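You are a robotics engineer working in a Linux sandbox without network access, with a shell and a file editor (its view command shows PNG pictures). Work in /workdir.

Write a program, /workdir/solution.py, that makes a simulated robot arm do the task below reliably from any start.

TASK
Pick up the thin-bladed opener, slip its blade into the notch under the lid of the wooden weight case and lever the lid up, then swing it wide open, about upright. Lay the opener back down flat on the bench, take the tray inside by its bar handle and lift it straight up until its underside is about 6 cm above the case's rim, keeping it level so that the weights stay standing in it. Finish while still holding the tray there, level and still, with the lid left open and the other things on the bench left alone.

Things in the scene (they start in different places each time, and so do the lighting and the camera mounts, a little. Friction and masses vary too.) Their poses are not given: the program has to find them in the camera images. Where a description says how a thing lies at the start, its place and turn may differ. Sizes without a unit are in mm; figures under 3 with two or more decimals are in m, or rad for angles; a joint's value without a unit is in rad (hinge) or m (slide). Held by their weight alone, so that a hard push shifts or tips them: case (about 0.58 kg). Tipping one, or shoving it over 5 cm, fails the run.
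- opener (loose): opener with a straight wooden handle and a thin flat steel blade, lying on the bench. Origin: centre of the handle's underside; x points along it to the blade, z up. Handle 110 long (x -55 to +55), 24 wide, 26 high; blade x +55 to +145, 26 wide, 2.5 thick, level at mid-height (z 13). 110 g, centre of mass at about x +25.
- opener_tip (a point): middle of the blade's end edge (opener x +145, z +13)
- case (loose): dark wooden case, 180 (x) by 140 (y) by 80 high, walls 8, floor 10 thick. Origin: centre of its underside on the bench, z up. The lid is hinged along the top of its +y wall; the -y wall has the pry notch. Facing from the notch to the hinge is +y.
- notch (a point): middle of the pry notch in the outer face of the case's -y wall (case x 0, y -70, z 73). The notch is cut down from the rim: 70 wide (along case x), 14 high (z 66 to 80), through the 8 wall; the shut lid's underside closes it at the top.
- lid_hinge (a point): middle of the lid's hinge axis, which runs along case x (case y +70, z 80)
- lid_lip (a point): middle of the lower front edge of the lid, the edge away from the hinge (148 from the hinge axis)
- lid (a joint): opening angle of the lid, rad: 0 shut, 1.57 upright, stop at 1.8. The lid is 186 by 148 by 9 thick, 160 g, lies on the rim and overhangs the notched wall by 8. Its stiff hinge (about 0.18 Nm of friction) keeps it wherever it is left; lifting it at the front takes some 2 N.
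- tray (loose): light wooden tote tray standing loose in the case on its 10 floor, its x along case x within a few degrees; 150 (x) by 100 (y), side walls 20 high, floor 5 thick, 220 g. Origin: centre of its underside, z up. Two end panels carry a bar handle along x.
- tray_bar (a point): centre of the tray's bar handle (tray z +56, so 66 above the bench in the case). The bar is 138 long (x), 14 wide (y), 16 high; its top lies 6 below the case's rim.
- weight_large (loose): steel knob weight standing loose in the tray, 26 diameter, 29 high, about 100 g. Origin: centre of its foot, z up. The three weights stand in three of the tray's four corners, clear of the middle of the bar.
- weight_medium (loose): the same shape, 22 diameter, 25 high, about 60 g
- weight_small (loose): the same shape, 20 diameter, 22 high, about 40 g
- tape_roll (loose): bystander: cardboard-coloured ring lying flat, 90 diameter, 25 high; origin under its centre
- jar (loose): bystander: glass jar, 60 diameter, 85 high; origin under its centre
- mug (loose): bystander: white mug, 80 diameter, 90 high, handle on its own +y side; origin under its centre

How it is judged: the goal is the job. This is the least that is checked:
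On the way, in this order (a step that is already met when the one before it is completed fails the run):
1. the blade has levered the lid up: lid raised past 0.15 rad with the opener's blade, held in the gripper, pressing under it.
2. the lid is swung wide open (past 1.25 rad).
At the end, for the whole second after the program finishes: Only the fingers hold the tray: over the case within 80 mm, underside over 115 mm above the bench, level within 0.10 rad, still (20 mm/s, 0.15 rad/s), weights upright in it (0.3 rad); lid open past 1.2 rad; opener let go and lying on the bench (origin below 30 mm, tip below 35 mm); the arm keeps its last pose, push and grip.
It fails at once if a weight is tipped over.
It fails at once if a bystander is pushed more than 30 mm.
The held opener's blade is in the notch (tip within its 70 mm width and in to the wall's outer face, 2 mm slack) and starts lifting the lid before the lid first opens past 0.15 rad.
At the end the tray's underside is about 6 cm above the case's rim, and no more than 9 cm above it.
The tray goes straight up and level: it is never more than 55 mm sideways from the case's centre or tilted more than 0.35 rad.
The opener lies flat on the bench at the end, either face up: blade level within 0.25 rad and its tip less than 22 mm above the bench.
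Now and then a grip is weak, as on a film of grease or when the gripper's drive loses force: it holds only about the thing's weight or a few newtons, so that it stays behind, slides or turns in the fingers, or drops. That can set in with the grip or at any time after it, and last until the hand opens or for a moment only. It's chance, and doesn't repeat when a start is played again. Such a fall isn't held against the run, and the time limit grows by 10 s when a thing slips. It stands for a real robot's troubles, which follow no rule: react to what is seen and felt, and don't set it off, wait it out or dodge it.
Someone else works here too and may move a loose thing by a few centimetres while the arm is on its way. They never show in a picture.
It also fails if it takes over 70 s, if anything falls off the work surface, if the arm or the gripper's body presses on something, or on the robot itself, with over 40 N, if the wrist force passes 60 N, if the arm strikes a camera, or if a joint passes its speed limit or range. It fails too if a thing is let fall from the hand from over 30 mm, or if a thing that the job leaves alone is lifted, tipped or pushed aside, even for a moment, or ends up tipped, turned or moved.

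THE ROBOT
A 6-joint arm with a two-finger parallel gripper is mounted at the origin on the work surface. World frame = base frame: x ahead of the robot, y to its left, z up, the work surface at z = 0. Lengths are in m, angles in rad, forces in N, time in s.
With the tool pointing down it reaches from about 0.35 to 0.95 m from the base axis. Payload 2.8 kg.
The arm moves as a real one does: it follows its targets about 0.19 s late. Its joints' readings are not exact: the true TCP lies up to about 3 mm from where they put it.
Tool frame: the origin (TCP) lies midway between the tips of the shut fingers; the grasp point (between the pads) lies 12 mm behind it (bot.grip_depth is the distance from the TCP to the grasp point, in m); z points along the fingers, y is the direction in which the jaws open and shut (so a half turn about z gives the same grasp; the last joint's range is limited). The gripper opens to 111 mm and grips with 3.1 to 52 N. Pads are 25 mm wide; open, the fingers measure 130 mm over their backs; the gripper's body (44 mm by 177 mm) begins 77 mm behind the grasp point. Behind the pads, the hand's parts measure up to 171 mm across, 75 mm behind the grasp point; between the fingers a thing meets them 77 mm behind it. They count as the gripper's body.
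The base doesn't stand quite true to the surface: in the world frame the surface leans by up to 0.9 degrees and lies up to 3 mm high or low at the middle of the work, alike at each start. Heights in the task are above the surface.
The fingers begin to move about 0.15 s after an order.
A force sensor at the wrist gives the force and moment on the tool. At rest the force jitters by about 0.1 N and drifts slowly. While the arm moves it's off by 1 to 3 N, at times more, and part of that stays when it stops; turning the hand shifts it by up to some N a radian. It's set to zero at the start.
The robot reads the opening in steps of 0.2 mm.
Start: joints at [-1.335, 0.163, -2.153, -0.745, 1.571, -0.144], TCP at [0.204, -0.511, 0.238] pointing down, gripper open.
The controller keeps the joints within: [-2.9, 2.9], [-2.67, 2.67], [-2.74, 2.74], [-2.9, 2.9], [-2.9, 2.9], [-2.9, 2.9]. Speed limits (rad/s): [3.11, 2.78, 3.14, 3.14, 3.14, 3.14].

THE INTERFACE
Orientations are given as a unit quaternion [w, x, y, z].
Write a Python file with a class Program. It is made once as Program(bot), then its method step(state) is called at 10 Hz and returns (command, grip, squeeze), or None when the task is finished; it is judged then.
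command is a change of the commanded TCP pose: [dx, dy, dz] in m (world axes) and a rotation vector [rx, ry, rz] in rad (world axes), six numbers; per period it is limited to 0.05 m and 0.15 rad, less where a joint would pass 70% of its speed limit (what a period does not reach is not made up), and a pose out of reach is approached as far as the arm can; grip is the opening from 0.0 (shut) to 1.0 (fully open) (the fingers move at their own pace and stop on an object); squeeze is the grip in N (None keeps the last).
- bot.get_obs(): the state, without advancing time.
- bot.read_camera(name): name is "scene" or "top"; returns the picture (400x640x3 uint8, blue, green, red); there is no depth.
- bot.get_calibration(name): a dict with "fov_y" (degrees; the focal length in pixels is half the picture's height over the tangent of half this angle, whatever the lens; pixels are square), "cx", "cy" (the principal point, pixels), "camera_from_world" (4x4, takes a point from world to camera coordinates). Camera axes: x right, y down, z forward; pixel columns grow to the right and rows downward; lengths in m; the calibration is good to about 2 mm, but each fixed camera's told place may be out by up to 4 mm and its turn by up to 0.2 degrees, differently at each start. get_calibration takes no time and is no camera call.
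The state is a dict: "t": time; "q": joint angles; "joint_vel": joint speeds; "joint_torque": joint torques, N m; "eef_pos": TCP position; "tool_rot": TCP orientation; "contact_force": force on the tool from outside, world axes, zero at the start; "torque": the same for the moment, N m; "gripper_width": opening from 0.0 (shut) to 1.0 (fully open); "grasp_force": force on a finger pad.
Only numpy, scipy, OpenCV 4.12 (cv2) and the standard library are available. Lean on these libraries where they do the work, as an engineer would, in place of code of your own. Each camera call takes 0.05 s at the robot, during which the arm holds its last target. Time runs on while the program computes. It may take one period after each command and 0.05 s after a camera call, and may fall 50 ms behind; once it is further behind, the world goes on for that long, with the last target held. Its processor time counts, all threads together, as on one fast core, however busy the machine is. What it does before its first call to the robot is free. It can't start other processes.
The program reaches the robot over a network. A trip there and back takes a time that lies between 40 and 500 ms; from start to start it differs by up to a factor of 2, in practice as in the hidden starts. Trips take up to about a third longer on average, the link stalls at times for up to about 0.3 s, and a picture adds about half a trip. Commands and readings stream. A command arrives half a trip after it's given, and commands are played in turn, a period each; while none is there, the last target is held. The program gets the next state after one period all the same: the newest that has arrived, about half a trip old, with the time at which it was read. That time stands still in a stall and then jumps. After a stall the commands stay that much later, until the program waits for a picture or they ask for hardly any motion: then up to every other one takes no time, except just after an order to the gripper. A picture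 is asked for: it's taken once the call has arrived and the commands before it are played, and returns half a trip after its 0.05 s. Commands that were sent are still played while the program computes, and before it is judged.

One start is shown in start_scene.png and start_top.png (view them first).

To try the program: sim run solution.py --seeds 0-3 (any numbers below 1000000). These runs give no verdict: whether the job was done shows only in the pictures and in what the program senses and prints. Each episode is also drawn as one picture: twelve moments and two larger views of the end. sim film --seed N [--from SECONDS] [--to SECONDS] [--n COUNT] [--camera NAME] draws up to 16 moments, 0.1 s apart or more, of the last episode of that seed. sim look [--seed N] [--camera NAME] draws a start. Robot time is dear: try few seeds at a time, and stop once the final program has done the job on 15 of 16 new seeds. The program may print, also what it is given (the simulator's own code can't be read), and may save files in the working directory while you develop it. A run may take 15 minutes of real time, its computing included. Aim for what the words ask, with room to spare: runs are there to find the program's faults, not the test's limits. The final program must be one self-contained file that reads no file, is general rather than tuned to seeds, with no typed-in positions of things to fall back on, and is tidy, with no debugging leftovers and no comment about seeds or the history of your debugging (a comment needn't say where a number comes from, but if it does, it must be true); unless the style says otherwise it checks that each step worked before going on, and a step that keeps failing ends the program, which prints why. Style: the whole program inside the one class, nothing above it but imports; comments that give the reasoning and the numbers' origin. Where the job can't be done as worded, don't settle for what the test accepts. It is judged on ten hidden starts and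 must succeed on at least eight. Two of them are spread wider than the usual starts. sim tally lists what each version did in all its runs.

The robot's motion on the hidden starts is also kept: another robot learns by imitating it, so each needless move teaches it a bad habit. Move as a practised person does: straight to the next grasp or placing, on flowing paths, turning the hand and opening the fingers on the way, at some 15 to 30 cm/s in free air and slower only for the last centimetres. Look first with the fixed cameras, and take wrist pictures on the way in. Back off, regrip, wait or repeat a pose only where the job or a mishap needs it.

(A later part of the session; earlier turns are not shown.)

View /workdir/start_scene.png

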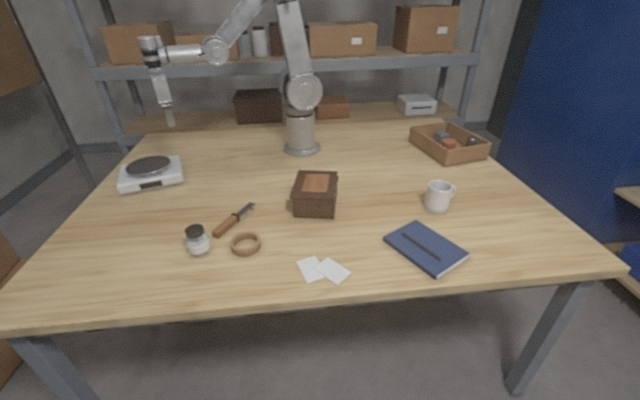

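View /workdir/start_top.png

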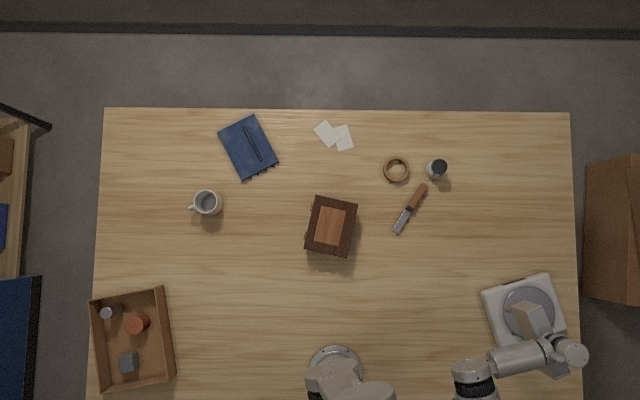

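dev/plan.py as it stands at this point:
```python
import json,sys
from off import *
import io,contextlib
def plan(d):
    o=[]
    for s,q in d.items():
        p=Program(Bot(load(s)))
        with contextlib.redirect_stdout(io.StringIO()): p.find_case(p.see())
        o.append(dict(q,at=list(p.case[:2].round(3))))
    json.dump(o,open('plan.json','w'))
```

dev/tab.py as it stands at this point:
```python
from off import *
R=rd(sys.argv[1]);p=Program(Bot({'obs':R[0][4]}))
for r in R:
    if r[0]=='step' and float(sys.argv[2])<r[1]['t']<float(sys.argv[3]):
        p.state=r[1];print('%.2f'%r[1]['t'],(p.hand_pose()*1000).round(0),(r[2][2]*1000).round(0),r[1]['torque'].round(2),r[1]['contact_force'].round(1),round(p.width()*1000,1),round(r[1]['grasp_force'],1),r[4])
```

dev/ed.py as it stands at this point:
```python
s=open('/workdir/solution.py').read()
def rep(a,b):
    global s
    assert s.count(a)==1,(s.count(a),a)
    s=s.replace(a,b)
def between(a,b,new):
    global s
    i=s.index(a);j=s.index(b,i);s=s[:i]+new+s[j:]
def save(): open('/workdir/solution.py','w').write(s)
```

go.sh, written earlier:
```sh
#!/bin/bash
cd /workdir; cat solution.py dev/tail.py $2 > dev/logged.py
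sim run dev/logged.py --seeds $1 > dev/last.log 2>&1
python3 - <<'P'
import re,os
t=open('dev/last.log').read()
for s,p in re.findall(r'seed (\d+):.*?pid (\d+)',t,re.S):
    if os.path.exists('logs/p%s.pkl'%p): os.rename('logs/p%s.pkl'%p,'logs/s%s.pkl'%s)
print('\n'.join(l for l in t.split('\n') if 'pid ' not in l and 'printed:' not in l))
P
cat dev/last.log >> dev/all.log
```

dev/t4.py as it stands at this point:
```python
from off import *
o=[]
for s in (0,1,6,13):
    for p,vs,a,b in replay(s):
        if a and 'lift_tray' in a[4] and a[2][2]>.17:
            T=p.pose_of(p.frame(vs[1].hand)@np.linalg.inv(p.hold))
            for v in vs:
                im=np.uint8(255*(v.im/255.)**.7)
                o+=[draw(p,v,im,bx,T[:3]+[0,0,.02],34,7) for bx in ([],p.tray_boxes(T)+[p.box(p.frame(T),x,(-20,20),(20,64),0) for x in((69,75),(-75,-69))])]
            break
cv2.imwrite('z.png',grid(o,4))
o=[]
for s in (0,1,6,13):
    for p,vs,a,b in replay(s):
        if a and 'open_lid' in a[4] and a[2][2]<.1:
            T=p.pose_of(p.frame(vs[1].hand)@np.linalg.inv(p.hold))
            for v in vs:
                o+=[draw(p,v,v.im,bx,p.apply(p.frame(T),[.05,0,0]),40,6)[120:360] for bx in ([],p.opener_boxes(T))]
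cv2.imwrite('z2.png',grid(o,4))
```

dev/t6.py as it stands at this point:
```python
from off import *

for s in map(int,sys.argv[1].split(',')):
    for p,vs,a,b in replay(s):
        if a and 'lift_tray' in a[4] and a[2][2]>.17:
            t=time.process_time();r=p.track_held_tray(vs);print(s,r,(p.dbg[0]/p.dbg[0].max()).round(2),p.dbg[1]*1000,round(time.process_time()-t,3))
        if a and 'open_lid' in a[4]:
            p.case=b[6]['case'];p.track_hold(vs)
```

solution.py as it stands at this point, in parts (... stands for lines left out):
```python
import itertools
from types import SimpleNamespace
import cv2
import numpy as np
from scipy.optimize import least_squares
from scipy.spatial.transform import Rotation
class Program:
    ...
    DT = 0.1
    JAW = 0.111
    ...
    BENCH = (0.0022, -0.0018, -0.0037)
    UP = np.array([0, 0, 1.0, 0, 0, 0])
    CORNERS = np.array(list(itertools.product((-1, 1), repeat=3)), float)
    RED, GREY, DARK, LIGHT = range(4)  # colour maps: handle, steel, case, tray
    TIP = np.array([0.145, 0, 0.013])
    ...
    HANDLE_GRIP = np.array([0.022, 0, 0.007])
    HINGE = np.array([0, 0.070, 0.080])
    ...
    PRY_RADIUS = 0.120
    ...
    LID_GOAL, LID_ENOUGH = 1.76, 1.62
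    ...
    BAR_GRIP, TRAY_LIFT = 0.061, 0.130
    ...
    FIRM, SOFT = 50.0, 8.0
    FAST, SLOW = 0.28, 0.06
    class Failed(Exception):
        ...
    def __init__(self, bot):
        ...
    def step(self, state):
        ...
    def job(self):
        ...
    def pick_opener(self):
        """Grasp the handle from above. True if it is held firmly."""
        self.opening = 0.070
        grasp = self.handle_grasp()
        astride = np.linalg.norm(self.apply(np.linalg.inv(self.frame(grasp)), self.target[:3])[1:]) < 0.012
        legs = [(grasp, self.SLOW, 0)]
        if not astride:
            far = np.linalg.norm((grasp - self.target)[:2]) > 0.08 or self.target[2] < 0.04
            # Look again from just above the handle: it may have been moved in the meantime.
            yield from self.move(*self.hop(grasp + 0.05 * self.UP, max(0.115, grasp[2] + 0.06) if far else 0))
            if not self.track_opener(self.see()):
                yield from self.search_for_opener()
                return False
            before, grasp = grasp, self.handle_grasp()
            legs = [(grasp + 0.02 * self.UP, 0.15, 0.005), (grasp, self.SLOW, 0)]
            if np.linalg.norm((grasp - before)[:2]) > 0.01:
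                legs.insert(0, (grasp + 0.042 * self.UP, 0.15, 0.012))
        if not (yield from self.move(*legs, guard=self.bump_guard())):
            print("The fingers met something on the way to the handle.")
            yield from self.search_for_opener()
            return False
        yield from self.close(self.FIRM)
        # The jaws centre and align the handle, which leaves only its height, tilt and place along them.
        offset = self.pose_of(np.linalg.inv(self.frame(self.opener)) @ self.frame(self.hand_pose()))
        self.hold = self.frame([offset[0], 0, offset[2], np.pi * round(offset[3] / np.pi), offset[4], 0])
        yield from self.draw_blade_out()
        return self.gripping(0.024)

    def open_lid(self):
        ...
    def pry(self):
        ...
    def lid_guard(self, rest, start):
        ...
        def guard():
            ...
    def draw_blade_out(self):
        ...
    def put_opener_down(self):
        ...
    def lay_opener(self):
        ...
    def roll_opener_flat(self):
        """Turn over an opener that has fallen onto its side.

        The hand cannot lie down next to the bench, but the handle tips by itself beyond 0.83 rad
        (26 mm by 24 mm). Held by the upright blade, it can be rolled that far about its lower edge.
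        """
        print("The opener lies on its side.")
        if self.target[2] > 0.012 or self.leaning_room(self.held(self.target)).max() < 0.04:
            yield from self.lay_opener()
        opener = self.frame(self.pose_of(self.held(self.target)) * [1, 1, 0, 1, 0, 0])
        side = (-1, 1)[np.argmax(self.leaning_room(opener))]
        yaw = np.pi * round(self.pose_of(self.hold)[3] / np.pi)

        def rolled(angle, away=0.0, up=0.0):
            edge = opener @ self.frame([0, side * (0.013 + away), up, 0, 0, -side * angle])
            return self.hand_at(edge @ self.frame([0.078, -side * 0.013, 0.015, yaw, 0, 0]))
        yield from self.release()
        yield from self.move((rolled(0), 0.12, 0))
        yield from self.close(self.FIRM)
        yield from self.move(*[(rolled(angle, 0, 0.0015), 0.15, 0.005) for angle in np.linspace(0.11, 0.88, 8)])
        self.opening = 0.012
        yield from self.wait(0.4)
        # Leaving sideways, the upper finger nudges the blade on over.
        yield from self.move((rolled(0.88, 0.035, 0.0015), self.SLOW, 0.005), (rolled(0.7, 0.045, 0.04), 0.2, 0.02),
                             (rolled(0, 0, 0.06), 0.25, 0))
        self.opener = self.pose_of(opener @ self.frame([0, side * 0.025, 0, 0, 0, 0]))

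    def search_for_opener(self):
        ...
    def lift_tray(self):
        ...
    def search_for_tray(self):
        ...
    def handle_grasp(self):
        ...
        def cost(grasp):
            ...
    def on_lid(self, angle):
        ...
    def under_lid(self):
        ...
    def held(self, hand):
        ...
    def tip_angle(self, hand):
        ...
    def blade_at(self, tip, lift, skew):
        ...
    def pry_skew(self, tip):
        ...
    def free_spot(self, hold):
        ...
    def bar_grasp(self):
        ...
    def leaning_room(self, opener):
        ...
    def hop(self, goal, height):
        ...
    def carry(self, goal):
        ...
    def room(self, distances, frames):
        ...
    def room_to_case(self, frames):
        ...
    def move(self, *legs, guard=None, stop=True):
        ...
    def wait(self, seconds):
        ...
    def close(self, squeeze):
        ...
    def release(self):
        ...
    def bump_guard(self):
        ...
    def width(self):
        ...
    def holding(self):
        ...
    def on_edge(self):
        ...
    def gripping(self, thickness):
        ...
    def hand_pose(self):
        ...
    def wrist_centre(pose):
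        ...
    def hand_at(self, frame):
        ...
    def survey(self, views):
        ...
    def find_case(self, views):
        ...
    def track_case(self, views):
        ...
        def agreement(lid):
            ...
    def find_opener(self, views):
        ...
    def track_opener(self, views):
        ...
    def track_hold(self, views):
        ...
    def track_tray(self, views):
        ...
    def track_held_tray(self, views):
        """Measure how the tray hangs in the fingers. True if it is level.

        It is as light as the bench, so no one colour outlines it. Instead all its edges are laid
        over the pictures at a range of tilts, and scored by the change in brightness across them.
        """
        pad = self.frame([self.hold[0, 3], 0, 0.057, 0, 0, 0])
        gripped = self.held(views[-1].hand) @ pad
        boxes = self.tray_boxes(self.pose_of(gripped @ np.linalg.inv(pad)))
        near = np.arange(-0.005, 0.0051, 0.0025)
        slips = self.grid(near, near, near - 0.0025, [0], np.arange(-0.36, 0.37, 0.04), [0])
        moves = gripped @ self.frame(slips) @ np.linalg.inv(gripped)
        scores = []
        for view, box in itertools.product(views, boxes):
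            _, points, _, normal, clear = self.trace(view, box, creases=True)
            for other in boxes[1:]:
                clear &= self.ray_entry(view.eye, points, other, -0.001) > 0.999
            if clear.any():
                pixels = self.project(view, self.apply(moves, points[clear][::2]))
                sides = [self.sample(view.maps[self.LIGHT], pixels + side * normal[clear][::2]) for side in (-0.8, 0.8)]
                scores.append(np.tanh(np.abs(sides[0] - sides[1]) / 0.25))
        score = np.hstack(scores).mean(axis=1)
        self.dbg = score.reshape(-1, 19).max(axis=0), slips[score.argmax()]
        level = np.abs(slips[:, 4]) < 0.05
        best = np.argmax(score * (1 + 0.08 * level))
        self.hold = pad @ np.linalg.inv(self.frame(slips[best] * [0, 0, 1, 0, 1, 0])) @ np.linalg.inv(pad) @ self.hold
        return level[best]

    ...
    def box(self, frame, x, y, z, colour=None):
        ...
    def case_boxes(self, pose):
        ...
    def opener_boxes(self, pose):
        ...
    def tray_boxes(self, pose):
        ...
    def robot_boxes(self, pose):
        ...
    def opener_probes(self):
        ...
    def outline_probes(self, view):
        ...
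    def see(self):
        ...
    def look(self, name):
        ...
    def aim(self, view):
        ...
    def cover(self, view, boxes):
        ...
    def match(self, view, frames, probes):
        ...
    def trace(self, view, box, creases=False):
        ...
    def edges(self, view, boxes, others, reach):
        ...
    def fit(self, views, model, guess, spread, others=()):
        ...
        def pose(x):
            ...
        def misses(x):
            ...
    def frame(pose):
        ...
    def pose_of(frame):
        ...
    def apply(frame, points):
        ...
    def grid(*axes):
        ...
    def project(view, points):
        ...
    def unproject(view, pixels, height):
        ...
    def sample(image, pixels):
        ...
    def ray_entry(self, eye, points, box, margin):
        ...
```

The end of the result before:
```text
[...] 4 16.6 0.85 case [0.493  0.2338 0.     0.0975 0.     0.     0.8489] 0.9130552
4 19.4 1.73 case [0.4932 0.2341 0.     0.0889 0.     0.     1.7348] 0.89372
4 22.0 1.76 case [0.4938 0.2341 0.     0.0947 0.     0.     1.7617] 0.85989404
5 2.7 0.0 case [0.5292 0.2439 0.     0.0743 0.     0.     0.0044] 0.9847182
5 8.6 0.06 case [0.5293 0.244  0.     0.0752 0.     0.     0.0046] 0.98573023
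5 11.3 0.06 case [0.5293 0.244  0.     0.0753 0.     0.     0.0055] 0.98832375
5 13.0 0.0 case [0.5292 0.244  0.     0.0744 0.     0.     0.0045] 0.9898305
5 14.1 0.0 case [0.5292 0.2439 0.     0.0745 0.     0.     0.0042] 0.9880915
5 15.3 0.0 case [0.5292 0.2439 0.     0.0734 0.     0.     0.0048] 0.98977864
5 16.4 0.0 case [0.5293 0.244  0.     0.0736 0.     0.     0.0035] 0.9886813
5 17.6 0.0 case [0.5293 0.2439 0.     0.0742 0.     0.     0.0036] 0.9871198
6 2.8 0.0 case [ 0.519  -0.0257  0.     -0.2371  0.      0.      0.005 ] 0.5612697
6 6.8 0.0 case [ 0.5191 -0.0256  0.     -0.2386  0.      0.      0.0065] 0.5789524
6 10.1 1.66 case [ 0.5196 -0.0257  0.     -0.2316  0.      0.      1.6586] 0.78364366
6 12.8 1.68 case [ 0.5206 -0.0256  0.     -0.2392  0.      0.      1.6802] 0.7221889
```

```bash
cd /workdir/dev; cat >> inj.py <<'E'
    def look(s, name):
        v = _Logged.look(s, name)
        if s._on is not None and s._plan.get('hide') and s.state['grasp_force'] > 1: s.state = dict(s.state, grasp_force=s.squeeze)
        return v
E
python3 - <<'E'
from plan import *
D={'for':.4}
plan({9:dict(fn='open_lid',when='y>-.2 and z>.075 and z<.1',kind='drop',**D),
10:dict(fn='open_lid',when='z>.16 and y>-.06',kind='drop',**D),
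5:dict(fn='open_lid',when='z>.055',kind='drop',**D),
11:dict(fn='lift_tray',when='z>.14',kind='weak',hide=1,sq=4,balance=-.012)})
E
./go.sh 5,9,10,11 dev/inj.py
```

```text
seed 5: ran (49.58 s, 0.18 s of it while the program computed)
  peaks (forces smoothed over 0.04 s; joint_speed as a share of its limit): {'wrist_N': 8.29, 'joint_speed': 0.45}
    case [0.5295 0.2443 0.     0.0758 0.     0.     0.    ] 0.9502093
    opener [ 0.5469 -0.2521 -0.      3.11    0.      0.    ] 0.6487242 0.7486565645085648 0.7486565645085648
    PLAN {'fn': 'open_lid', 'when': 'z>.055', 'kind': 'drop', 'for': 0.4, 'at': [0.529, 0.244]}
    track opener [-0.0008 -0.0033  0.      0.0633  0.      0.    ] 0.5981567 0.4022952727973461
    INJECT 5.2083
    The grip on the opener has given way.
    case [0.5292 0.244  0.     0.0726 0.     0.     0.    ] 0.9857817
    hold [0.024 0.    0.    0.    0.    0.   ] [0.024 0.    0.    0.    0.    0.   ] 0.0 0.14002470672130585
    The opener has got away.
    case [0.5292 0.2439 0.     0.0745 0.     0.     0.    ] 0.9828677
    opener [ 0.5701 -0.132  -0.      2.943   0.      0.    ] 0.5152701 0.437639949241202 0.4487779034025152
    track opener [ 0.0006 -0.0001  0.      0.017   0.      0.    ] 0.5848194 0.319124283734709
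    The opener lies on its side.
    track opener [0.0016 0.0233 0.     0.0412 0.     0.    ] 0.66864187 0.375778894405812
    The opener lies on its side.
    track opener [0.0026 0.0192 0.     0.0642 0.     0.    ] 0.6750789 0.3839670270681381
    The opener lies on its side.
    track opener [0.     0.0195 0.     0.0674 0.     0.    ] 0.6877729 0.39878146909177303
    The opener lies on its side.
    track opener [-0.0023  0.0206  0.      0.0572  0.      0.    ] 0.6310284 0.38732012547552586
    The opener lies on its side.
    Stopped: six tries have not left the lid open and the opener flat on the bench
seed 9: ran (30.32 s, 0.47 s of it while the program computed)
  peaks (forces smoothed over 0.04 s; joint_speed as a share of its limit): {'wrist_N': 10.39, 'joint_speed': 0.41}; upsets: ['opener was moved 22 mm at 2.0 s']
    case [ 0.6289  0.0465  0.     -0.0099  0.      0.      0.    ] 0.99310255
    opener [ 0.5803 -0.3137 -0.      3.1518  0.      0.    ] 0.72775614 0.821410920470953 0.821410920470953
    PLAN {'fn': 'open_lid', 'when': 'y>-.2 and z>.075 and z<.1', 'kind': 'drop', 'for': 0.4, 'at': [0.627, 0.047]}
    track opener [-0.0208 -0.0106  0.      0.0029  0.      0.    ] 0.57225704 0.38569375872612
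    case [ 0.6264  0.0471  0.     -0.0075  0.      0.      0.    ] 0.9739065
    hold [0.006 0.    0.    0.    0.    0.   ] [ 0.0038 -0.0039  0.0001  0.     -0.0027  0.    ] 0.58069396 0.4513384457677603
    INJECT 8.725
    The blade lost the lid.
    case [ 0.6264  0.047   0.     -0.0043  0.      0.      0.1559] 0.95262563
    hold [0.012 0.    0.    0.    0.9   0.   ] [-0.008   0.0044 -0.0129  0.      0.1159  0.    ] 0.36044624 0.265447873973244
    The opener has got away.
    case [ 0.6263  0.0473  0.     -0.0034  0.      0.      0.1553] 0.98230827
    opener [ 0.6228 -0.1435  0.0169  1.5124 -0.3372  0.    ] 0.70279694 0.6608561533503234 0.6608561533503234
    track opener [0.0004 0.0008 0.     0.0082 0.     0.    ] 0.62658393 0.4838680748362094
    case [ 0.6264  0.0471  0.     -0.0031  0.      0.      0.1559] 0.9590034
    hold [-0.     0.    -0.004  0.     0.     0.   ] [-0.0018 -0.0038  0.0008  0.      0.0484  0.    ] 0.6746462 0.42001969274133444
    case [ 0.6267  0.0473  0.     -0.0104  0.      0.      1.7636] 0.9442957
    hold [-0.     0.    -0.004  0.     0.     0.   ] [ 0.0006 -0.0004 -0.0012  0.      0.0236  0.    ] 0.5979786 0.49753635935485363
    track opener [0.0067 0.0022 0.     0.0007 0.     0.    ] 0.72664255 0.38922648690640926
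    case [ 0.6264  0.0467  0.     -0.0054  0.      0.      1.7816] 0.9255086
    tray [0.004  0.0046 0.01   0.019  0.     0.    ] 0.7128298
    balance [ 0.  8. 21. 19.] 0.012285714285714285
    case [ 0.6263  0.0472  0.     -0.0064  0.      0.      1.779 ] 0.9860813
    case [ 0.6269  0.0471  0.     -0.0086  0.      0.      1.7771] 0.940042
    Done: the lid is open, the opener lies on the bench and the tray is held up.
seed 10: ran (24.75 s, 0.39 s of it while the program computed)
  peaks (forces smoothed over 0.04 s; joint_speed as a share of its limit): {'wrist_N': 9.24, 'joint_speed': 0.36}
    case [ 0.4748  0.0168  0.     -0.2402  0.      0.      0.    ] 0.60858035
    opener [ 0.5356 -0.3168 -0.      2.7497  0.      0.    ] 0.60483974 0.7281975200691022 0.7281975200691022
    PLAN {'fn': 'open_lid', 'when': 'z>.16 and y>-.06', 'kind': 'drop', 'for': 0.4, 'at': [0.476, 0.018]}
    track opener [-0.0009  0.0017  0.     -0.0009  0.      0.    ] 0.56182796 0.3604832896962762
    case [ 0.4761  0.0179  0.     -0.2394  0.      0.      0.    ] 0.6994682
    hold [-0.  0.  0.  0.  0.  0.] [ 0.0021 -0.0035 -0.0017  0.      0.0146  0.    ] 0.5874779 0.37442175205796957
    INJECT 9.3917
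    case [ 0.4763  0.0183  0.     -0.236   0.      0.      1.7459] 0.8639477
    hold [-0.006  0.     0.     0.     0.     0.   ] [-0.0034 -0.0018 -0.0079  0.      0.0043  0.    ] 0.5934166 0.3239454785361886
    The opener has got away.
    case [ 0.4759  0.018   0.     -0.2391  0.      0.      1.7692] 0.7806056
    opener [ 0.4424 -0.1282  0.0215  1.3584 -0.411   0.    ] 0.70061266 0.6090101760346442 0.6090101760346442
    track opener [-0.0006  0.0005  0.     -0.0112  0.      0.    ] 0.6611235 0.4891737367725
    track opener [0.0024 0.0051 0.     0.0005 0.     0.    ] 0.50284374 0.38509081676602364
    case [ 0.476   0.0183  0.     -0.2394  0.      0.      1.7668] 0.80533373
    tray [-0.0013 -0.0025  0.01    0.0233  0.      0.    ] 0.77034235
    balance [ 0. 22. 12. 13.] 3.9650822308041304e-19
    case [ 0.4762  0.0176  0.     -0.2362  0.      0.      1.771 ] 0.8811366
    case [ 0.4767  0.0171  0.     -0.2318  0.      0.      1.7747] 0.85477597
    Done: the lid is open, the opener lies on the bench and the tray is held up.
seed 11: ran (19.31 s, 0.33 s of it while the program computed)
  peaks (forces smoothed over 0.04 s; joint_speed as a share of its limit): {'wrist_N': 7.04, 'joint_speed': 0.37}
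    case [ 0.6144  0.1     0.     -0.2771  0.      0.      0.    ] 0.93902457
    opener [ 0.4377 -0.4054 -0.      2.3583 -0.      0.    ] 0.7476138 0.8108615386299789 0.8108615386299789
    PLAN {'fn': 'lift_tray', 'when': 'z>.14', 'kind': 'weak', 'hide': 1, 'sq': 4, 'balance': -0.012, 'at': [0.615, 0.099]}
    track opener [0.002  0.0023 0.     0.0299 0.     0.    ] 0.69943124 0.5657672472298145
    case [ 0.6154  0.0987  0.     -0.2827  0.      0.      0.    ] 0.8786881
    hold [-0.  0.  0.  0.  0.  0.] [-0.004   0.005  -0.0018  0.      0.0427  0.    ] 0.6762704 0.4423195933923125
    case [ 0.6161  0.0995  0.     -0.2848  0.      0.      1.7799] 0.8716718
    hold [0.006 0.    0.    0.    0.    0.   ] [ 0.0018  0.0023  0.0017  0.     -0.0351  0.    ] 0.72315717 0.467772557400167
    track opener [-0.0059  0.0025  0.     -0.0041  0.      0.    ] 0.6793021 0.4607428004965186
    case [ 0.6163  0.1     0.     -0.2804  0.      0.      1.7826] 0.8531655
    tray [-0.0014  0.0023  0.01   -0.0369  0.      0.    ] 0.76799893
    balance [ 0.  6. 20.  9.] 0.012285714285714285
    case [ 0.6159  0.0984  0.     -0.277   0.      0.      1.7968] 0.89684236
    INJECT 17.2667
    case [ 0.6157  0.0988  0.     -0.2798  0.      0.      1.7915] 0.85662496
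    Done: the lid is open, the opener lies on the bench and the tray is held up.
seed 5 drawn, picture: /workdir/pics/film_37_5.png
seed 9 drawn, picture: /workdir/pics/film_37_9.png
seed 10 drawn, picture: /workdir/pics/film_37_10.png
seed 11 drawn, picture: /workdir/pics/film_37_11.png
4 run
```

```bash
cd /workdir; sim film --seed 5 --from 12.5 --to 17.5 --n 16; cd dev;  python3 tab.py 5 12.5 18.5; python3 t6.py 9,10,11 | grep -v hold; sed -i 's/for s in (0,1,6,13)/for s in map(int,sys.argv[1].split(","))/' t4.py; python3 t4.py 9,11
```

View /workdir/pics/part_2_5.png

View /workdir/dev/z.png

```text
picture: /workdir/pics/part_2_5.png
12.54 [ 500. -116.   14. -196.   -0.    0.] 15.0 [0.   0.05 0.01] [ 0.  -0.8 -0.5] 50.0 0.0 roll_opener_flat/close
12.64 [ 496. -116.   15. -197.   -1.    0.] 15.0 [-0.02 -0.01 -0.01] [ 0.1 -1.  -0.3] 49.7 0.0 roll_opener_flat/close
12.74 [ 494. -117.   15. -198.   -1.    0.] 15.0 [-0.01 -0.   -0.01] [ 0.2  0.  -0. ] 41.6 0.0 roll_opener_flat/close
12.84 [ 494. -117.   15. -198.   -1.    0.] 15.0 [ 0.01 -0.   -0.01] [-0.2 -0.1 -0. ] 29.6 0.0 roll_opener_flat/close
12.94 [ 493. -117.   15. -198.   -1.   -0.] 15.0 [ 0.   -0.01  0.02] [ 0.1 -0.3  0. ] 17.5 0.0 roll_opener_flat/close
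13.04 [ 493. -117.   16. -199.   -2.   -0.] 15.0 [-0. -0.  0.] [-0.1 -0.1 -0. ] 5.1 0.0 roll_opener_flat/close
13.14 [ 493. -117.   16. -199.   -1.   -0.] 15.0 [-0.04 -0.03 -0.01] [ 0.4 -0.5 -0.4] 2.2 50.0 roll_opener_flat/move
13.24 [ 493. -117.   16. -199.   -1.   -0.] 16.0 [-0.01 -0.04 -0.01] [ 0.1 -0.2 -0.7] 2.2 50.0 roll_opener_flat/move
13.34 [ 493. -117.   16. -198.   -2.    1.] 18.0 [-0.04  0.08 -0.01] [ 0.1 -0.  -1.3] 2.2 50.0 roll_opener_flat/move
13.44 [ 494. -117.   17. -197.   -8.   20.] 19.0 [-0.06  0.    0.01] [ 0.7  0.1 -0.1] 2.2 50.0 roll_opener_flat/move
13.54 [ 494. -117.   18. -196.   -5.   58.] 19.0 [-0.04  0.05  0.01] [-0.4 -0.1 -0.6] 2.2 50.0 roll_opener_flat/move
13.64 [ 493. -118.   18. -197.   -4.  111.] 20.0 [-0.11  0.05  0.  ] [-0.2  0.3 -1.2] 2.2 50.0 roll_opener_flat/move
13.74 [ 491. -119.   19. -197.   -1.  171.] 20.0 [-0.18  0.07 -0.  ] [ 1.1 -1.6 -0.9] 2.2 50.0 roll_opener_flat/move
13.84 [ 489. -119.   19. -197.    3.  234.] 21.0 [-0.2   0.11 -0.01] [-0.1 -0.6 -0.7] 2.2 50.0 roll_opener_flat/move
13.94 [ 489. -120.   19. -197.    2.  298.] 21.0 [-0.26  0.1   0.  ] [ 0.4 -0.5 -1.1] 2.2 50.0 roll_opener_flat/move
14.04 [ 489. -121.   20. -197.    2.  362.] 21.0 [-0.33  0.12  0.  ] [ 0.2 -0.  -2.2] 2.2 50.0 roll_opener_flat/move
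14.14 [ 488. -122.   20. -197.    2.  426.] 21.0 [-0.36  0.11  0.01] [-1.6  0.2 -0.7] 2.2 50.0 roll_opener_flat/move
14.24 [ 488. -123.   20. -197.    2.  490.] 21.0 [-0.43  0.14 -0.  ] [ 1.2  0.3 -1.5] 2.2 50.0 roll_opener_flat/move
14.34 [ 488. -125.   20. -197.    2.  554.] 21.0 [-0.47  0.16  0.02] [ 0.1 -0.9 -1.8] 2.2 50.0 roll_opener_flat/move
14.44 [ 488. -126.   21. -197.    2.  618.] 21.0 [-0.52  0.16  0.  ] [ 0.9 -0.4 -0.9] 2.2 50.0 roll_opener_flat/move
14.54 [ 488. -127.   21. -196.    2.  682.] 21.0 [-0.55  0.17 -0.  ] [-0.4 -0.9 -0.1] 2.2 50.0 roll_opener_flat/move
14.64 [ 487. -128.   21. -196.    2.  746.] 21.0 [-0.62  0.17  0.01] [ 0.4 -0.7 -0.7] 2.2 50.0 roll_opener_flat/move
14.74 [ 487. -130.   21. -197.    1.  803.] 21.0 [-0.65  0.2  -0.  ] [ 0.1  0.5 -1. ] 2.2 50.0 roll_opener_flat/wait
14.84 [ 488. -131.   22. -199.   -1.  842.] 21.0 [-0.67  0.19  0.01] [ 0.1 -1.  -1.1] 2.2 50.0 roll_opener_flat/wait
14.94 [ 488. -132.   22. -200.   -2.  863.] 21.0 [-0.68  0.2   0.03] [-0.5 -0.7 -1.6] 2.4 23.3 roll_opener_flat/wait
15.04 [ 489. -133.   23. -200.   -4.  872.] 21.0 [-0.51  0.11  0.02] [-0.1  0.4  0. ] 9.5 0.0 roll_opener_flat/wait
15.14 [ 490. -133.   24. -200.   -5.  875.] 21.0 [-0.53  0.1   0.03] [-0.2 -0.4 -0.3] 11.7 0.0 roll_opener_flat/move
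15.24 [ 490. -133.   24. -200.   -5.  877.] 21.0 [-0.52  0.1   0.04] [-0.6 -0.3  0.2] 11.9 0.0 roll_opener_flat/move
15.34 [ 490. -134.   23. -199.   -3.  878.] 21.0 [-0.51  0.11  0.02] [ 0.3  0.  -1. ] 11.9 0.0 roll_opener_flat/move
15.44 [ 490. -136.   22. -200.   -3.  881.] 21.0 [-0.52  0.09  0.01] [-0.2 -0.1 -0.6] 11.9 0.0 roll_opener_flat/move
15.54 [ 489. -141.   22. -201.   -2.  881.] 21.0 [-0.51  0.09  0.01] [-0.6  0.1 -0.8] 11.9 0.0 roll_opener_flat/move
15.64 [ 487. -147.   22. -201.   -1.  881.] 22.0 [-0.53  0.09 -0.  ] [-0.2 -1.  -0.4] 11.9 0.0 roll_opener_flat/move
15.74 [ 486. -153.   21. -201.   -1.  881.] 27.0 [-0.52  0.12  0.  ] [-0.2 -0.3 -1. ] 11.9 0.0 roll_opener_flat/move
15.84 [ 485. -158.   21. -200.   -0.  880.] 38.0 [-0.53  0.09 -0.01] [ 0.6 -1.4 -0.5] 11.9 0.0 roll_opener_flat/move
15.94 [ 483. -163.   21. -200.    4.  874.] 51.0 [-0.56  0.13  0.03] [-0.7 -0.7 -0.9] 11.9 0.0 roll_opener_flat/move
16.04 [ 482. -167.   25. -201.   10.  852.] 60.0 [-0.57  0.09 -0.01] [-0.2  0.1 -1.3] 11.9 0.0 roll_opener_flat/move
16.14 [ 481. -173.   35. -205.    5.  805.] 63.0 [-0.54  0.1   0.03] [-0.3 -1.3 -0. ] 11.9 0.0 roll_opener_flat/move
16.24 [ 482. -176.   48. -207.    2.  739.] 65.0 [-0.53  0.08 -0.02] [ 0.3 -1.8 -1.1] 11.9 0.0 roll_opener_flat/move
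16.34 [ 483. -175.   58. -206.   -1.  655.] 68.0 [-0.48  0.06 -0.01] [-0.6 -1.2  1.3] 11.9 0.0 roll_opener_flat/move
16.44 [ 484. -169.   63. -205.    1.  560.] 70.0 [-0.36  0.05  0.01] [ 0.5 -1.  -0.5] 11.9 0.0 roll_opener_flat/move
16.54 [ 486. -161.   65. -204.    4.  460.] 72.0 [-0.33  0.05 -0.01] [ 0.5 -0.4 -0.9] 11.9 0.0 roll_opener_flat/move
16.64 [ 487. -152.   67. -204.    6.  356.] 74.0 [-0.25  0.04  0.02] [-1.2 -0.2  1.2] 11.9 0.0 roll_opener_flat/move
16.74 [ 489. -144.   71. -204.    4.  253.] 75.0 [-0.17  0.02  0.01] [ 0.4 -0.3  0.6] 11.9 0.0 roll_opener_flat/move
16.84 [ 492. -136.   75. -204.   -1.  158.] 75.0 [-0.1   0.02 -0.01] [-0.4 -0.1  0.1] 11.9 0.0 roll_opener_flat/move
16.94 [ 494. -129.   78. -203.   -6.   87.] 74.0 [-0.03 -0.    0.01] [-0.   0.8  0.5] 11.9 0.0 pick_opener/move
17.04 [ 495. -125.   79. -203.   -7.   40.] 72.0 [-0.05  0.02  0.01] [0.4 0.2 0.9] 11.9 0.0 pick_opener/move
17.14 [ 496. -123.   80. -203.   -9.   15.] 68.0 [-0.   -0.01  0.  ] [ 0.5 -1.1  1.1] 12.2 0.0 pick_opener/move
17.24 [ 495. -122.   76. -202.   -2.    6.] 64.0 [ 0.03  0.05 -0.01] [ 0.2  0.1 -0.3] 20.6 0.0 pick_opener/move
17.34 [ 500. -124.   74. -202.   -3.    2.] 60.0 [ 0.02  0.04 -0.  ] [-0.7 -0.6  1.7] 32.3 0.0 pick_opener/move
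17.44 [ 512. -130.   71. -201.   -8.   -1.] 58.0 [-0.02  0.02  0.03] [-0.6  0.2  1.3] 44.7 0.0 pick_opener/move
17.54 [ 523. -135.   66. -196.   -7.   -1.] 57.0 [-0.   -0.02  0.  ] [-0.2 -0.2  0.6] 56.8 0.0 pick_opener/move
17.64 [ 533. -141.   62. -195.   -5.   -1.] 56.0 [-0.01 -0.04  0.  ] [-0.8 -0.4  0.1] 67.4 0.0 pick_opener/move
17.97 [ 543. -151.   58. -198.   -3.   -1.] 53.0 [-0.01 -0.02  0.01] [ 0.  -0.2 -0.6] 70.1 0.0 pick_opener/move
18.07 [ 543. -152.   58. -198.   -3.   -1.] 45.0 [-0.01 -0.04 -0.01] [ 0.6 -0.3  0.2] 70.1 0.0 pick_opener/move
18.17 [ 543. -151.   56. -196.    0.    0.] 32.0 [-0.04  0.03 -0.01] [-0.3 -1.1  0.9] 70.1 0.0 pick_opener/move
18.27 [ 544. -146.   54. -186.   -2.   -0.] 22.0 [-0.04  0.01  0.  ] [-0.8 -0.  -0. ] 70.1 0.0 pick_opener/move
18.37 [ 547. -139.   48. -171.   -8.   -2.] 16.0 [-0.01 -0.06  0.02] [-0.5  0.2  1.7] 70.1 0.0 pick_opener/move
18.47 [ 546. -133.   36. -162.   -4.   -1.] 10.0 [ 0.01 -0.    0.01] [ 1.9 -0.4 -0. ] 70.1 0.0 pick_opener/move
9 True [0.78 0.76 0.81 0.84 0.85 0.9  0.91 0.94 0.98 1.   0.97 0.9  0.85 0.82 0.79 0.76 0.73 0.72 0.7 ] [ 5.   2.5  2.5  0.  -0.   0. ] 0.02
10 True [0.79 0.82 0.87 0.87 0.88 0.92 0.97 0.98 1.   1.   0.97 0.92 0.86 0.8  0.75 0.75 0.73 0.71 0.66] [ 0.  5. -0.  0. -0.  0.] 0.023
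11 True [0.76 0.81 0.85 0.87 0.94 0.94 0.97 0.96 0.95 0.93 0.93 0.94 0.95 0.98 0.97 1.   1.   0.99 1.  ] [  0.    2.5  -7.5   0.  240.    0. ] 0.021
```

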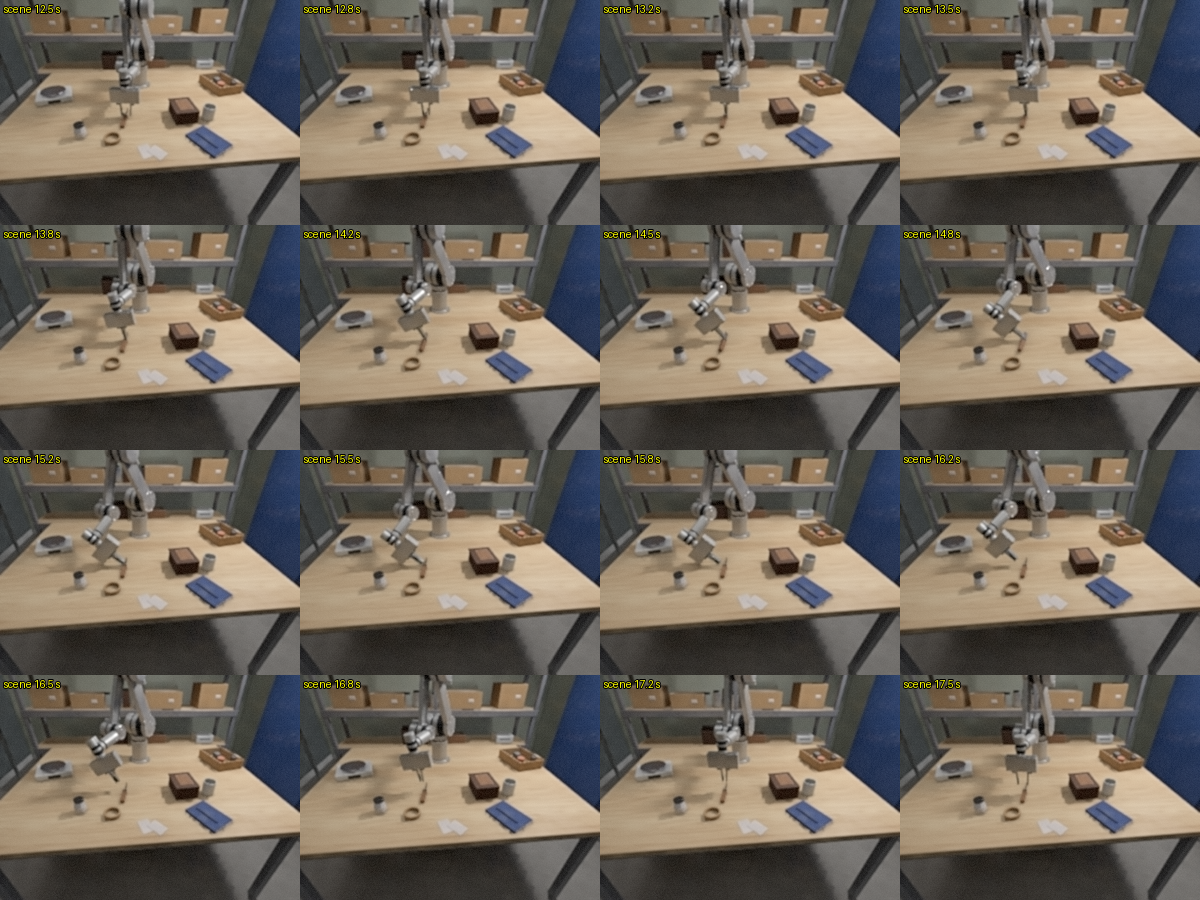

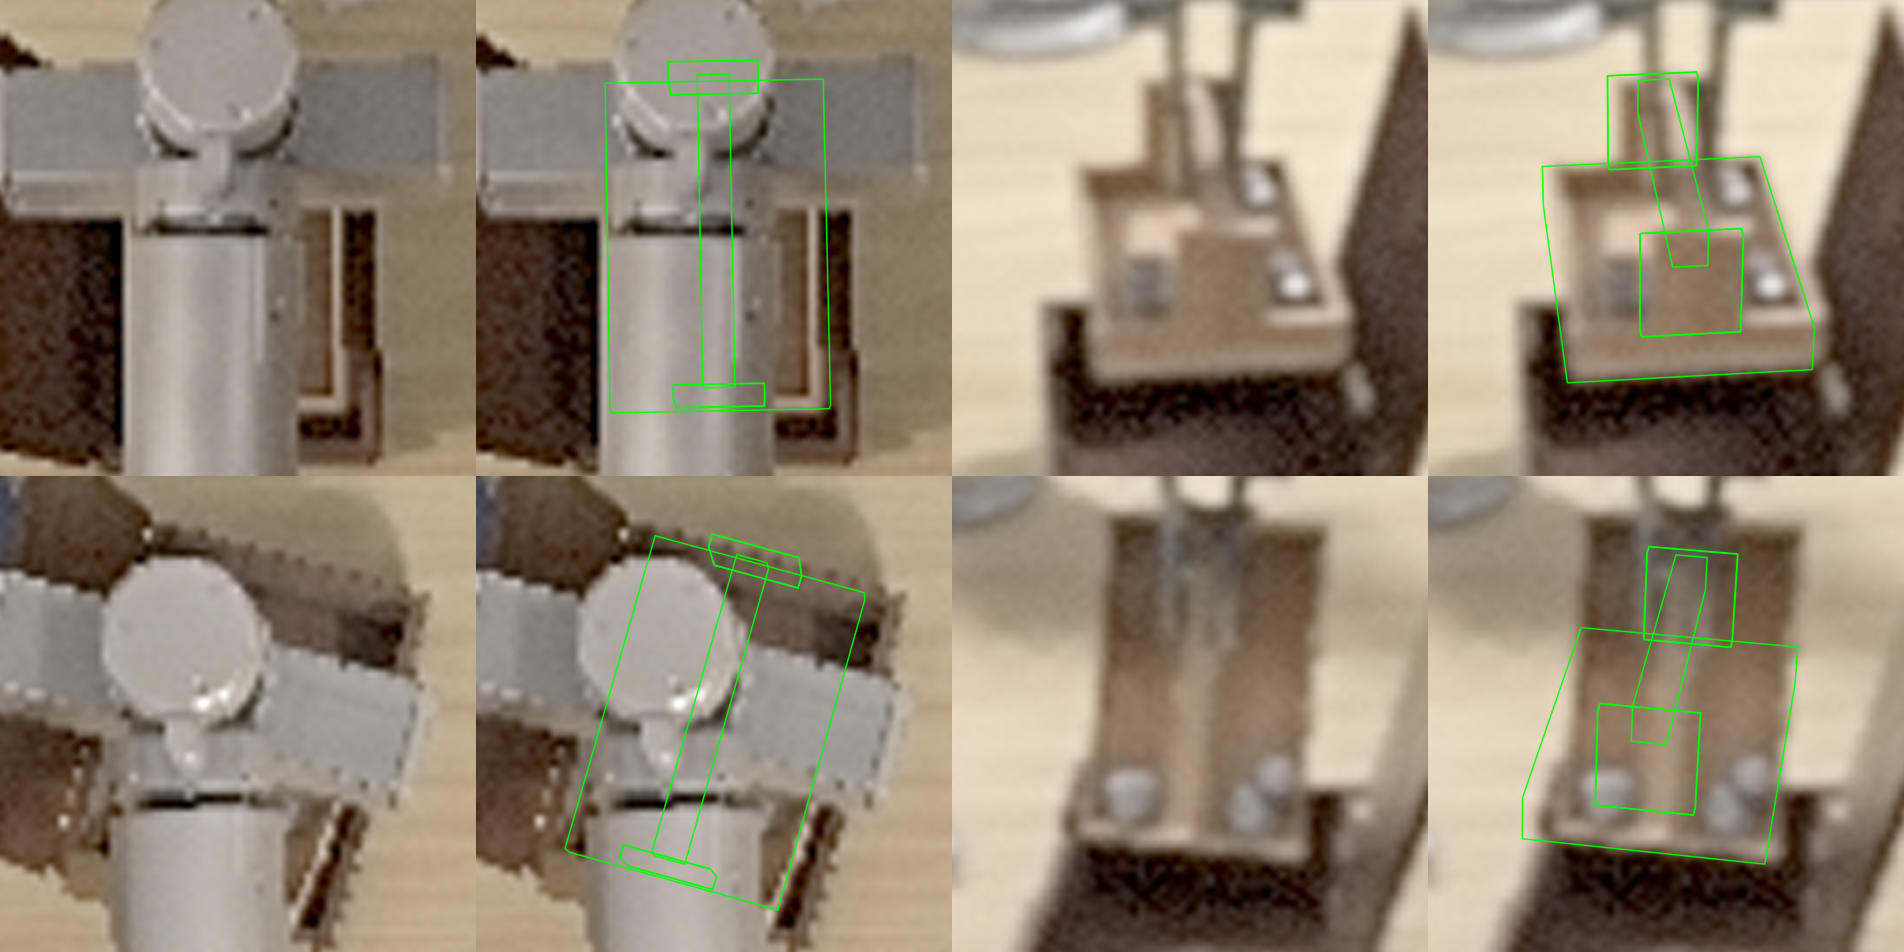

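```bash
cd /workdir/dev; python3 - <<'E'
from ed import *
rep("0.078, -side * 0.013, 0.015, yaw","0.078, -side * 0.013, 0.013, yaw")
between("        yield from self.close(self.FIRM)\n        yield from self.move(*[(rolled","        self.opener = self.pose_of(opener @ self.frame([0, side * 0.025",'''        yield from self.close(2 * self.SOFT)
        # At 0.88 rad the gripper's body is 6 mm off the bench. It has to be met with the edge down.
        yield from self.move(*[(rolled(angle, 0, -0.001), 0.2 if angle < 0.7 else 0.08, 0.005)
                               for angle in np.linspace(0.11, 0.88, 8)])
        yield from self.wait(0.3)
        # Barely open and leave sideways, so that the upper finger nudges the blade on over.
        self.opening = 0.007
        yield from self.wait(0.1)
        yield from self.move((rolled(0.88, 0.04), self.SLOW, 0.005), (rolled(0.7, 0.05, 0.04), 0.2, 0.02),
                             (rolled(0, 0.01, 0.05), 0.25, 0))
''')
rep("np.arange(-0.36, 0.37, 0.04), [0])","np.sinh(np.arange(-10, 11) * 0.16) / 2.6, [0])")
rep("reshape(-1, 19)","reshape(-1, 21)")
rep("level = np.abs(slips[:, 4]) < 0.05","level = np.abs(slips[:, 4]) < 0.07")
save()
E
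sed -i 's/(p.dbg\[0\]\/p.dbg\[0\].max()).round(2)/(p.dbg[0]*100).astype(int)/' t6.py; python3 t6.py 0,1,6,13,3,4,8,9,10,11 | grep -v hold; python3 tab.py 11 16 20; python3 -c "
import numpy as np;print(np.sinh(np.arange(11)*.16)/2.6)"
```

```text
0 True [43 41 46 49 46 46 48 52 53 57 62 64 59 52 48 44 41 39 39 39 35] [-2.5     5.      2.5     0.     61.8014  0.    ] 0.026
1 True [46 49 49 47 46 50 58 64 70 74 73 72 67 64 57 53 50 48 43 44 45] [ -5.       0.       2.5      0.     -61.8014   0.    ] 0.023
1 True [46 49 52 47 45 49 59 63 70 73 73 71 68 66 59 54 50 47 45 45 47] [ -5.       0.       2.5      0.     -61.8014   0.    ] 0.023
1 True [46 52 51 48 43 50 57 62 68 73 72 71 68 65 57 52 49 47 44 45 45] [ -5.       0.       2.5      0.     -61.8014   0.    ] 0.022
1 True [44 50 50 47 44 49 57 62 68 74 73 72 67 65 57 52 49 48 44 45 45] [ -5.       0.       2.5      0.     -61.8014   0.    ] 0.024
6 True [43 42 43 45 47 52 54 54 57 56 58 56 51 47 41 38 37 35 33 34 37] [-2.5  0.  -2.5  0.   0.   0. ] 0.022
13 True [57 57 53 55 57 66 67 70 71 73 77 73 65 60 56 55 53 48 44 42 42] [-2.5  5.  -2.5  0.   0.   0. ] 0.023
13 True [49 52 54 57 54 54 52 51 51 54 56 57 59 55 46 46 47 52 52 50 53] [ -5.       5.       2.5      0.     125.1882   0.    ] 0.023
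13 True [49 51 54 57 57 59 59 56 54 56 57 57 59 57 52 47 49 54 51 47 53] [  -5.        2.5       2.5       0.     -341.5792    0.    ] 0.023
13 True [50 52 53 57 57 58 60 58 54 56 58 60 60 58 57 51 48 51 47 48 55] [ 5.      2.5    -0.      0.     61.8014  0.    ] 0.022
3 True [54 45 47 51 52 57 60 62 64 67 66 65 60 57 55 52 52 51 52 52 55] [ -2.5      0.      -7.5      0.     -61.8014   0.    ] 0.019
4 True [36 39 37 36 40 40 42 45 47 51 54 53 46 47 43 38 36 34 31 32 33] [2.5 2.5 2.5 0.  0.  0. ] 0.024
8 True [36 36 35 40 39 40 41 50 57 62 66 66 57 53 49 41 39 37 36 35 36] [ 2.5     0.     -0.      0.     61.8014  0.    ] 0.026
8 True [36 37 40 40 42 41 46 54 57 63 65 62 52 50 41 39 38 34 32 35 38] [ 2.5  0.  -0.   0.   0.   0. ] 0.023
9 True [62 61 59 58 56 57 60 64 67 71 74 69 62 58 55 52 50 46 47 47 37] [5.  2.5 2.5 0.  0.  0. ] 0.018
10 True [50 45 40 39 45 46 51 52 56 57 58 55 49 44 43 40 35 34 33 32 34] [ 0.  5. -0.  0.  0.  0.] 0.025
11 False [47 43 43 41 38 44 47 52 54 53 52 52 53 54 56 55 58 60 63 64 68] [  2.5    0.    -5.     0.   913.68   0.  ] 0.022
16.07 [ 602.   98.   62. -277.   -2.   35.] 64.0 [-0.16  0.04  0.  ] [ 0.3 -0.6  2.4] 13.7 49.9 lift_tray/move
16.17 [ 602.   98.   62. -277.   -2.   35.] 71.0 [-0.16  0.04  0.02] [ 0.2 -0.4  2.2] 13.7 49.9 lift_tray/move
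16.27 [ 602.   98.   62. -277.   -3.   34.] 78.0 [-0.37 -0.02 -0.04] [ 0.6 -1.8  2. ] 13.7 49.8 lift_tray/move
16.37 [ 601.   98.   62. -277.   -1.   32.] 86.0 [-0.11 -0.28  0.02] [ 2.3 -0.2  0.6] 13.7 49.8 lift_tray/move
16.47 [ 598.   98.   64. -277.    7.   25.] 93.0 [-0.    0.27  0.  ] [-2.   0.5 -5.6] 13.7 49.7 lift_tray/move
16.57 [ 598.   98.   72. -277.    6.   19.] 102.0 [-0.02  0.03 -0.01] [ 0.8 -0.6 -4.4] 13.7 49.7 lift_tray/move
16.67 [ 598.   98.   81. -277.    4.   14.] 114.0 [-0.05  0.08 -0.01] [-1.1  0.4 -4.5] 13.7 49.7 lift_tray/move
16.77 [ 599.   98.   90. -277.    2.    8.] 127.0 [ 0.02  0.1  -0.  ] [-0.2  0.4 -4.3] 13.7 49.7 lift_tray/move
16.87 [ 600.   98.   99. -277.    1.    4.] 140.0 [0.03 0.11 0.01] [ 1.3  0.8 -4.1] 13.7 49.7 lift_tray/move
16.97 [ 600.   98.  110. -277.    2.    1.] 153.0 [0.04 0.1  0.01] [-0.1  0.3 -5. ] 13.7 49.7 lift_tray/move
17.07 [ 600.   98.  122. -277.    1.   -0.] 166.0 [0.04 0.09 0.  ] [-0.2 -1.  -5.7] 13.7 49.7 lift_tray/move
17.17 [ 600.   98.  135. -277.    0.   -1.] 179.0 [ 0.03  0.11 -0.02] [ 0.9 -1.6 -4.3] 13.7 49.7 lift_tray/move
17.27 [ 601.   98.  148. -277.    0.   -1.] 188.0 [0.02 0.09 0.  ] [-0.5 -0.6 -5.1] 13.7 49.7 lift_tray/move
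17.37 [ 601.   98.  161. -277.   -1.   -1.] 191.0 [-0.08 -0.07 -0.03] [-0.2  0.1 -3.9] 13.9 50.0 lift_tray/move
17.47 [ 601.   98.  174. -277.   -2.   -1.] 191.0 [-0.03  0.03  0.01] [-0.6 -1.5 -3.8] 13.9 50.0 lift_tray/wait
17.57 [ 601.   98.  184. -277.   -3.   -0.] 191.0 [ 0.   -0.    0.02] [ 0.5 -0.1 -3.6] 13.9 50.0 lift_tray/wait
17.67 [ 601.   98.  190. -277.   -4.    0.] 191.0 [ 0.07  0.15 -0.04] [-0.7 -0.3 -4.4] 13.9 50.0 
[0.         0.06180136 0.12518822 0.19178673 0.26330547 0.34157922
 0.42861607 0.52664892 0.63819277 0.76610924 0.91367998]
```

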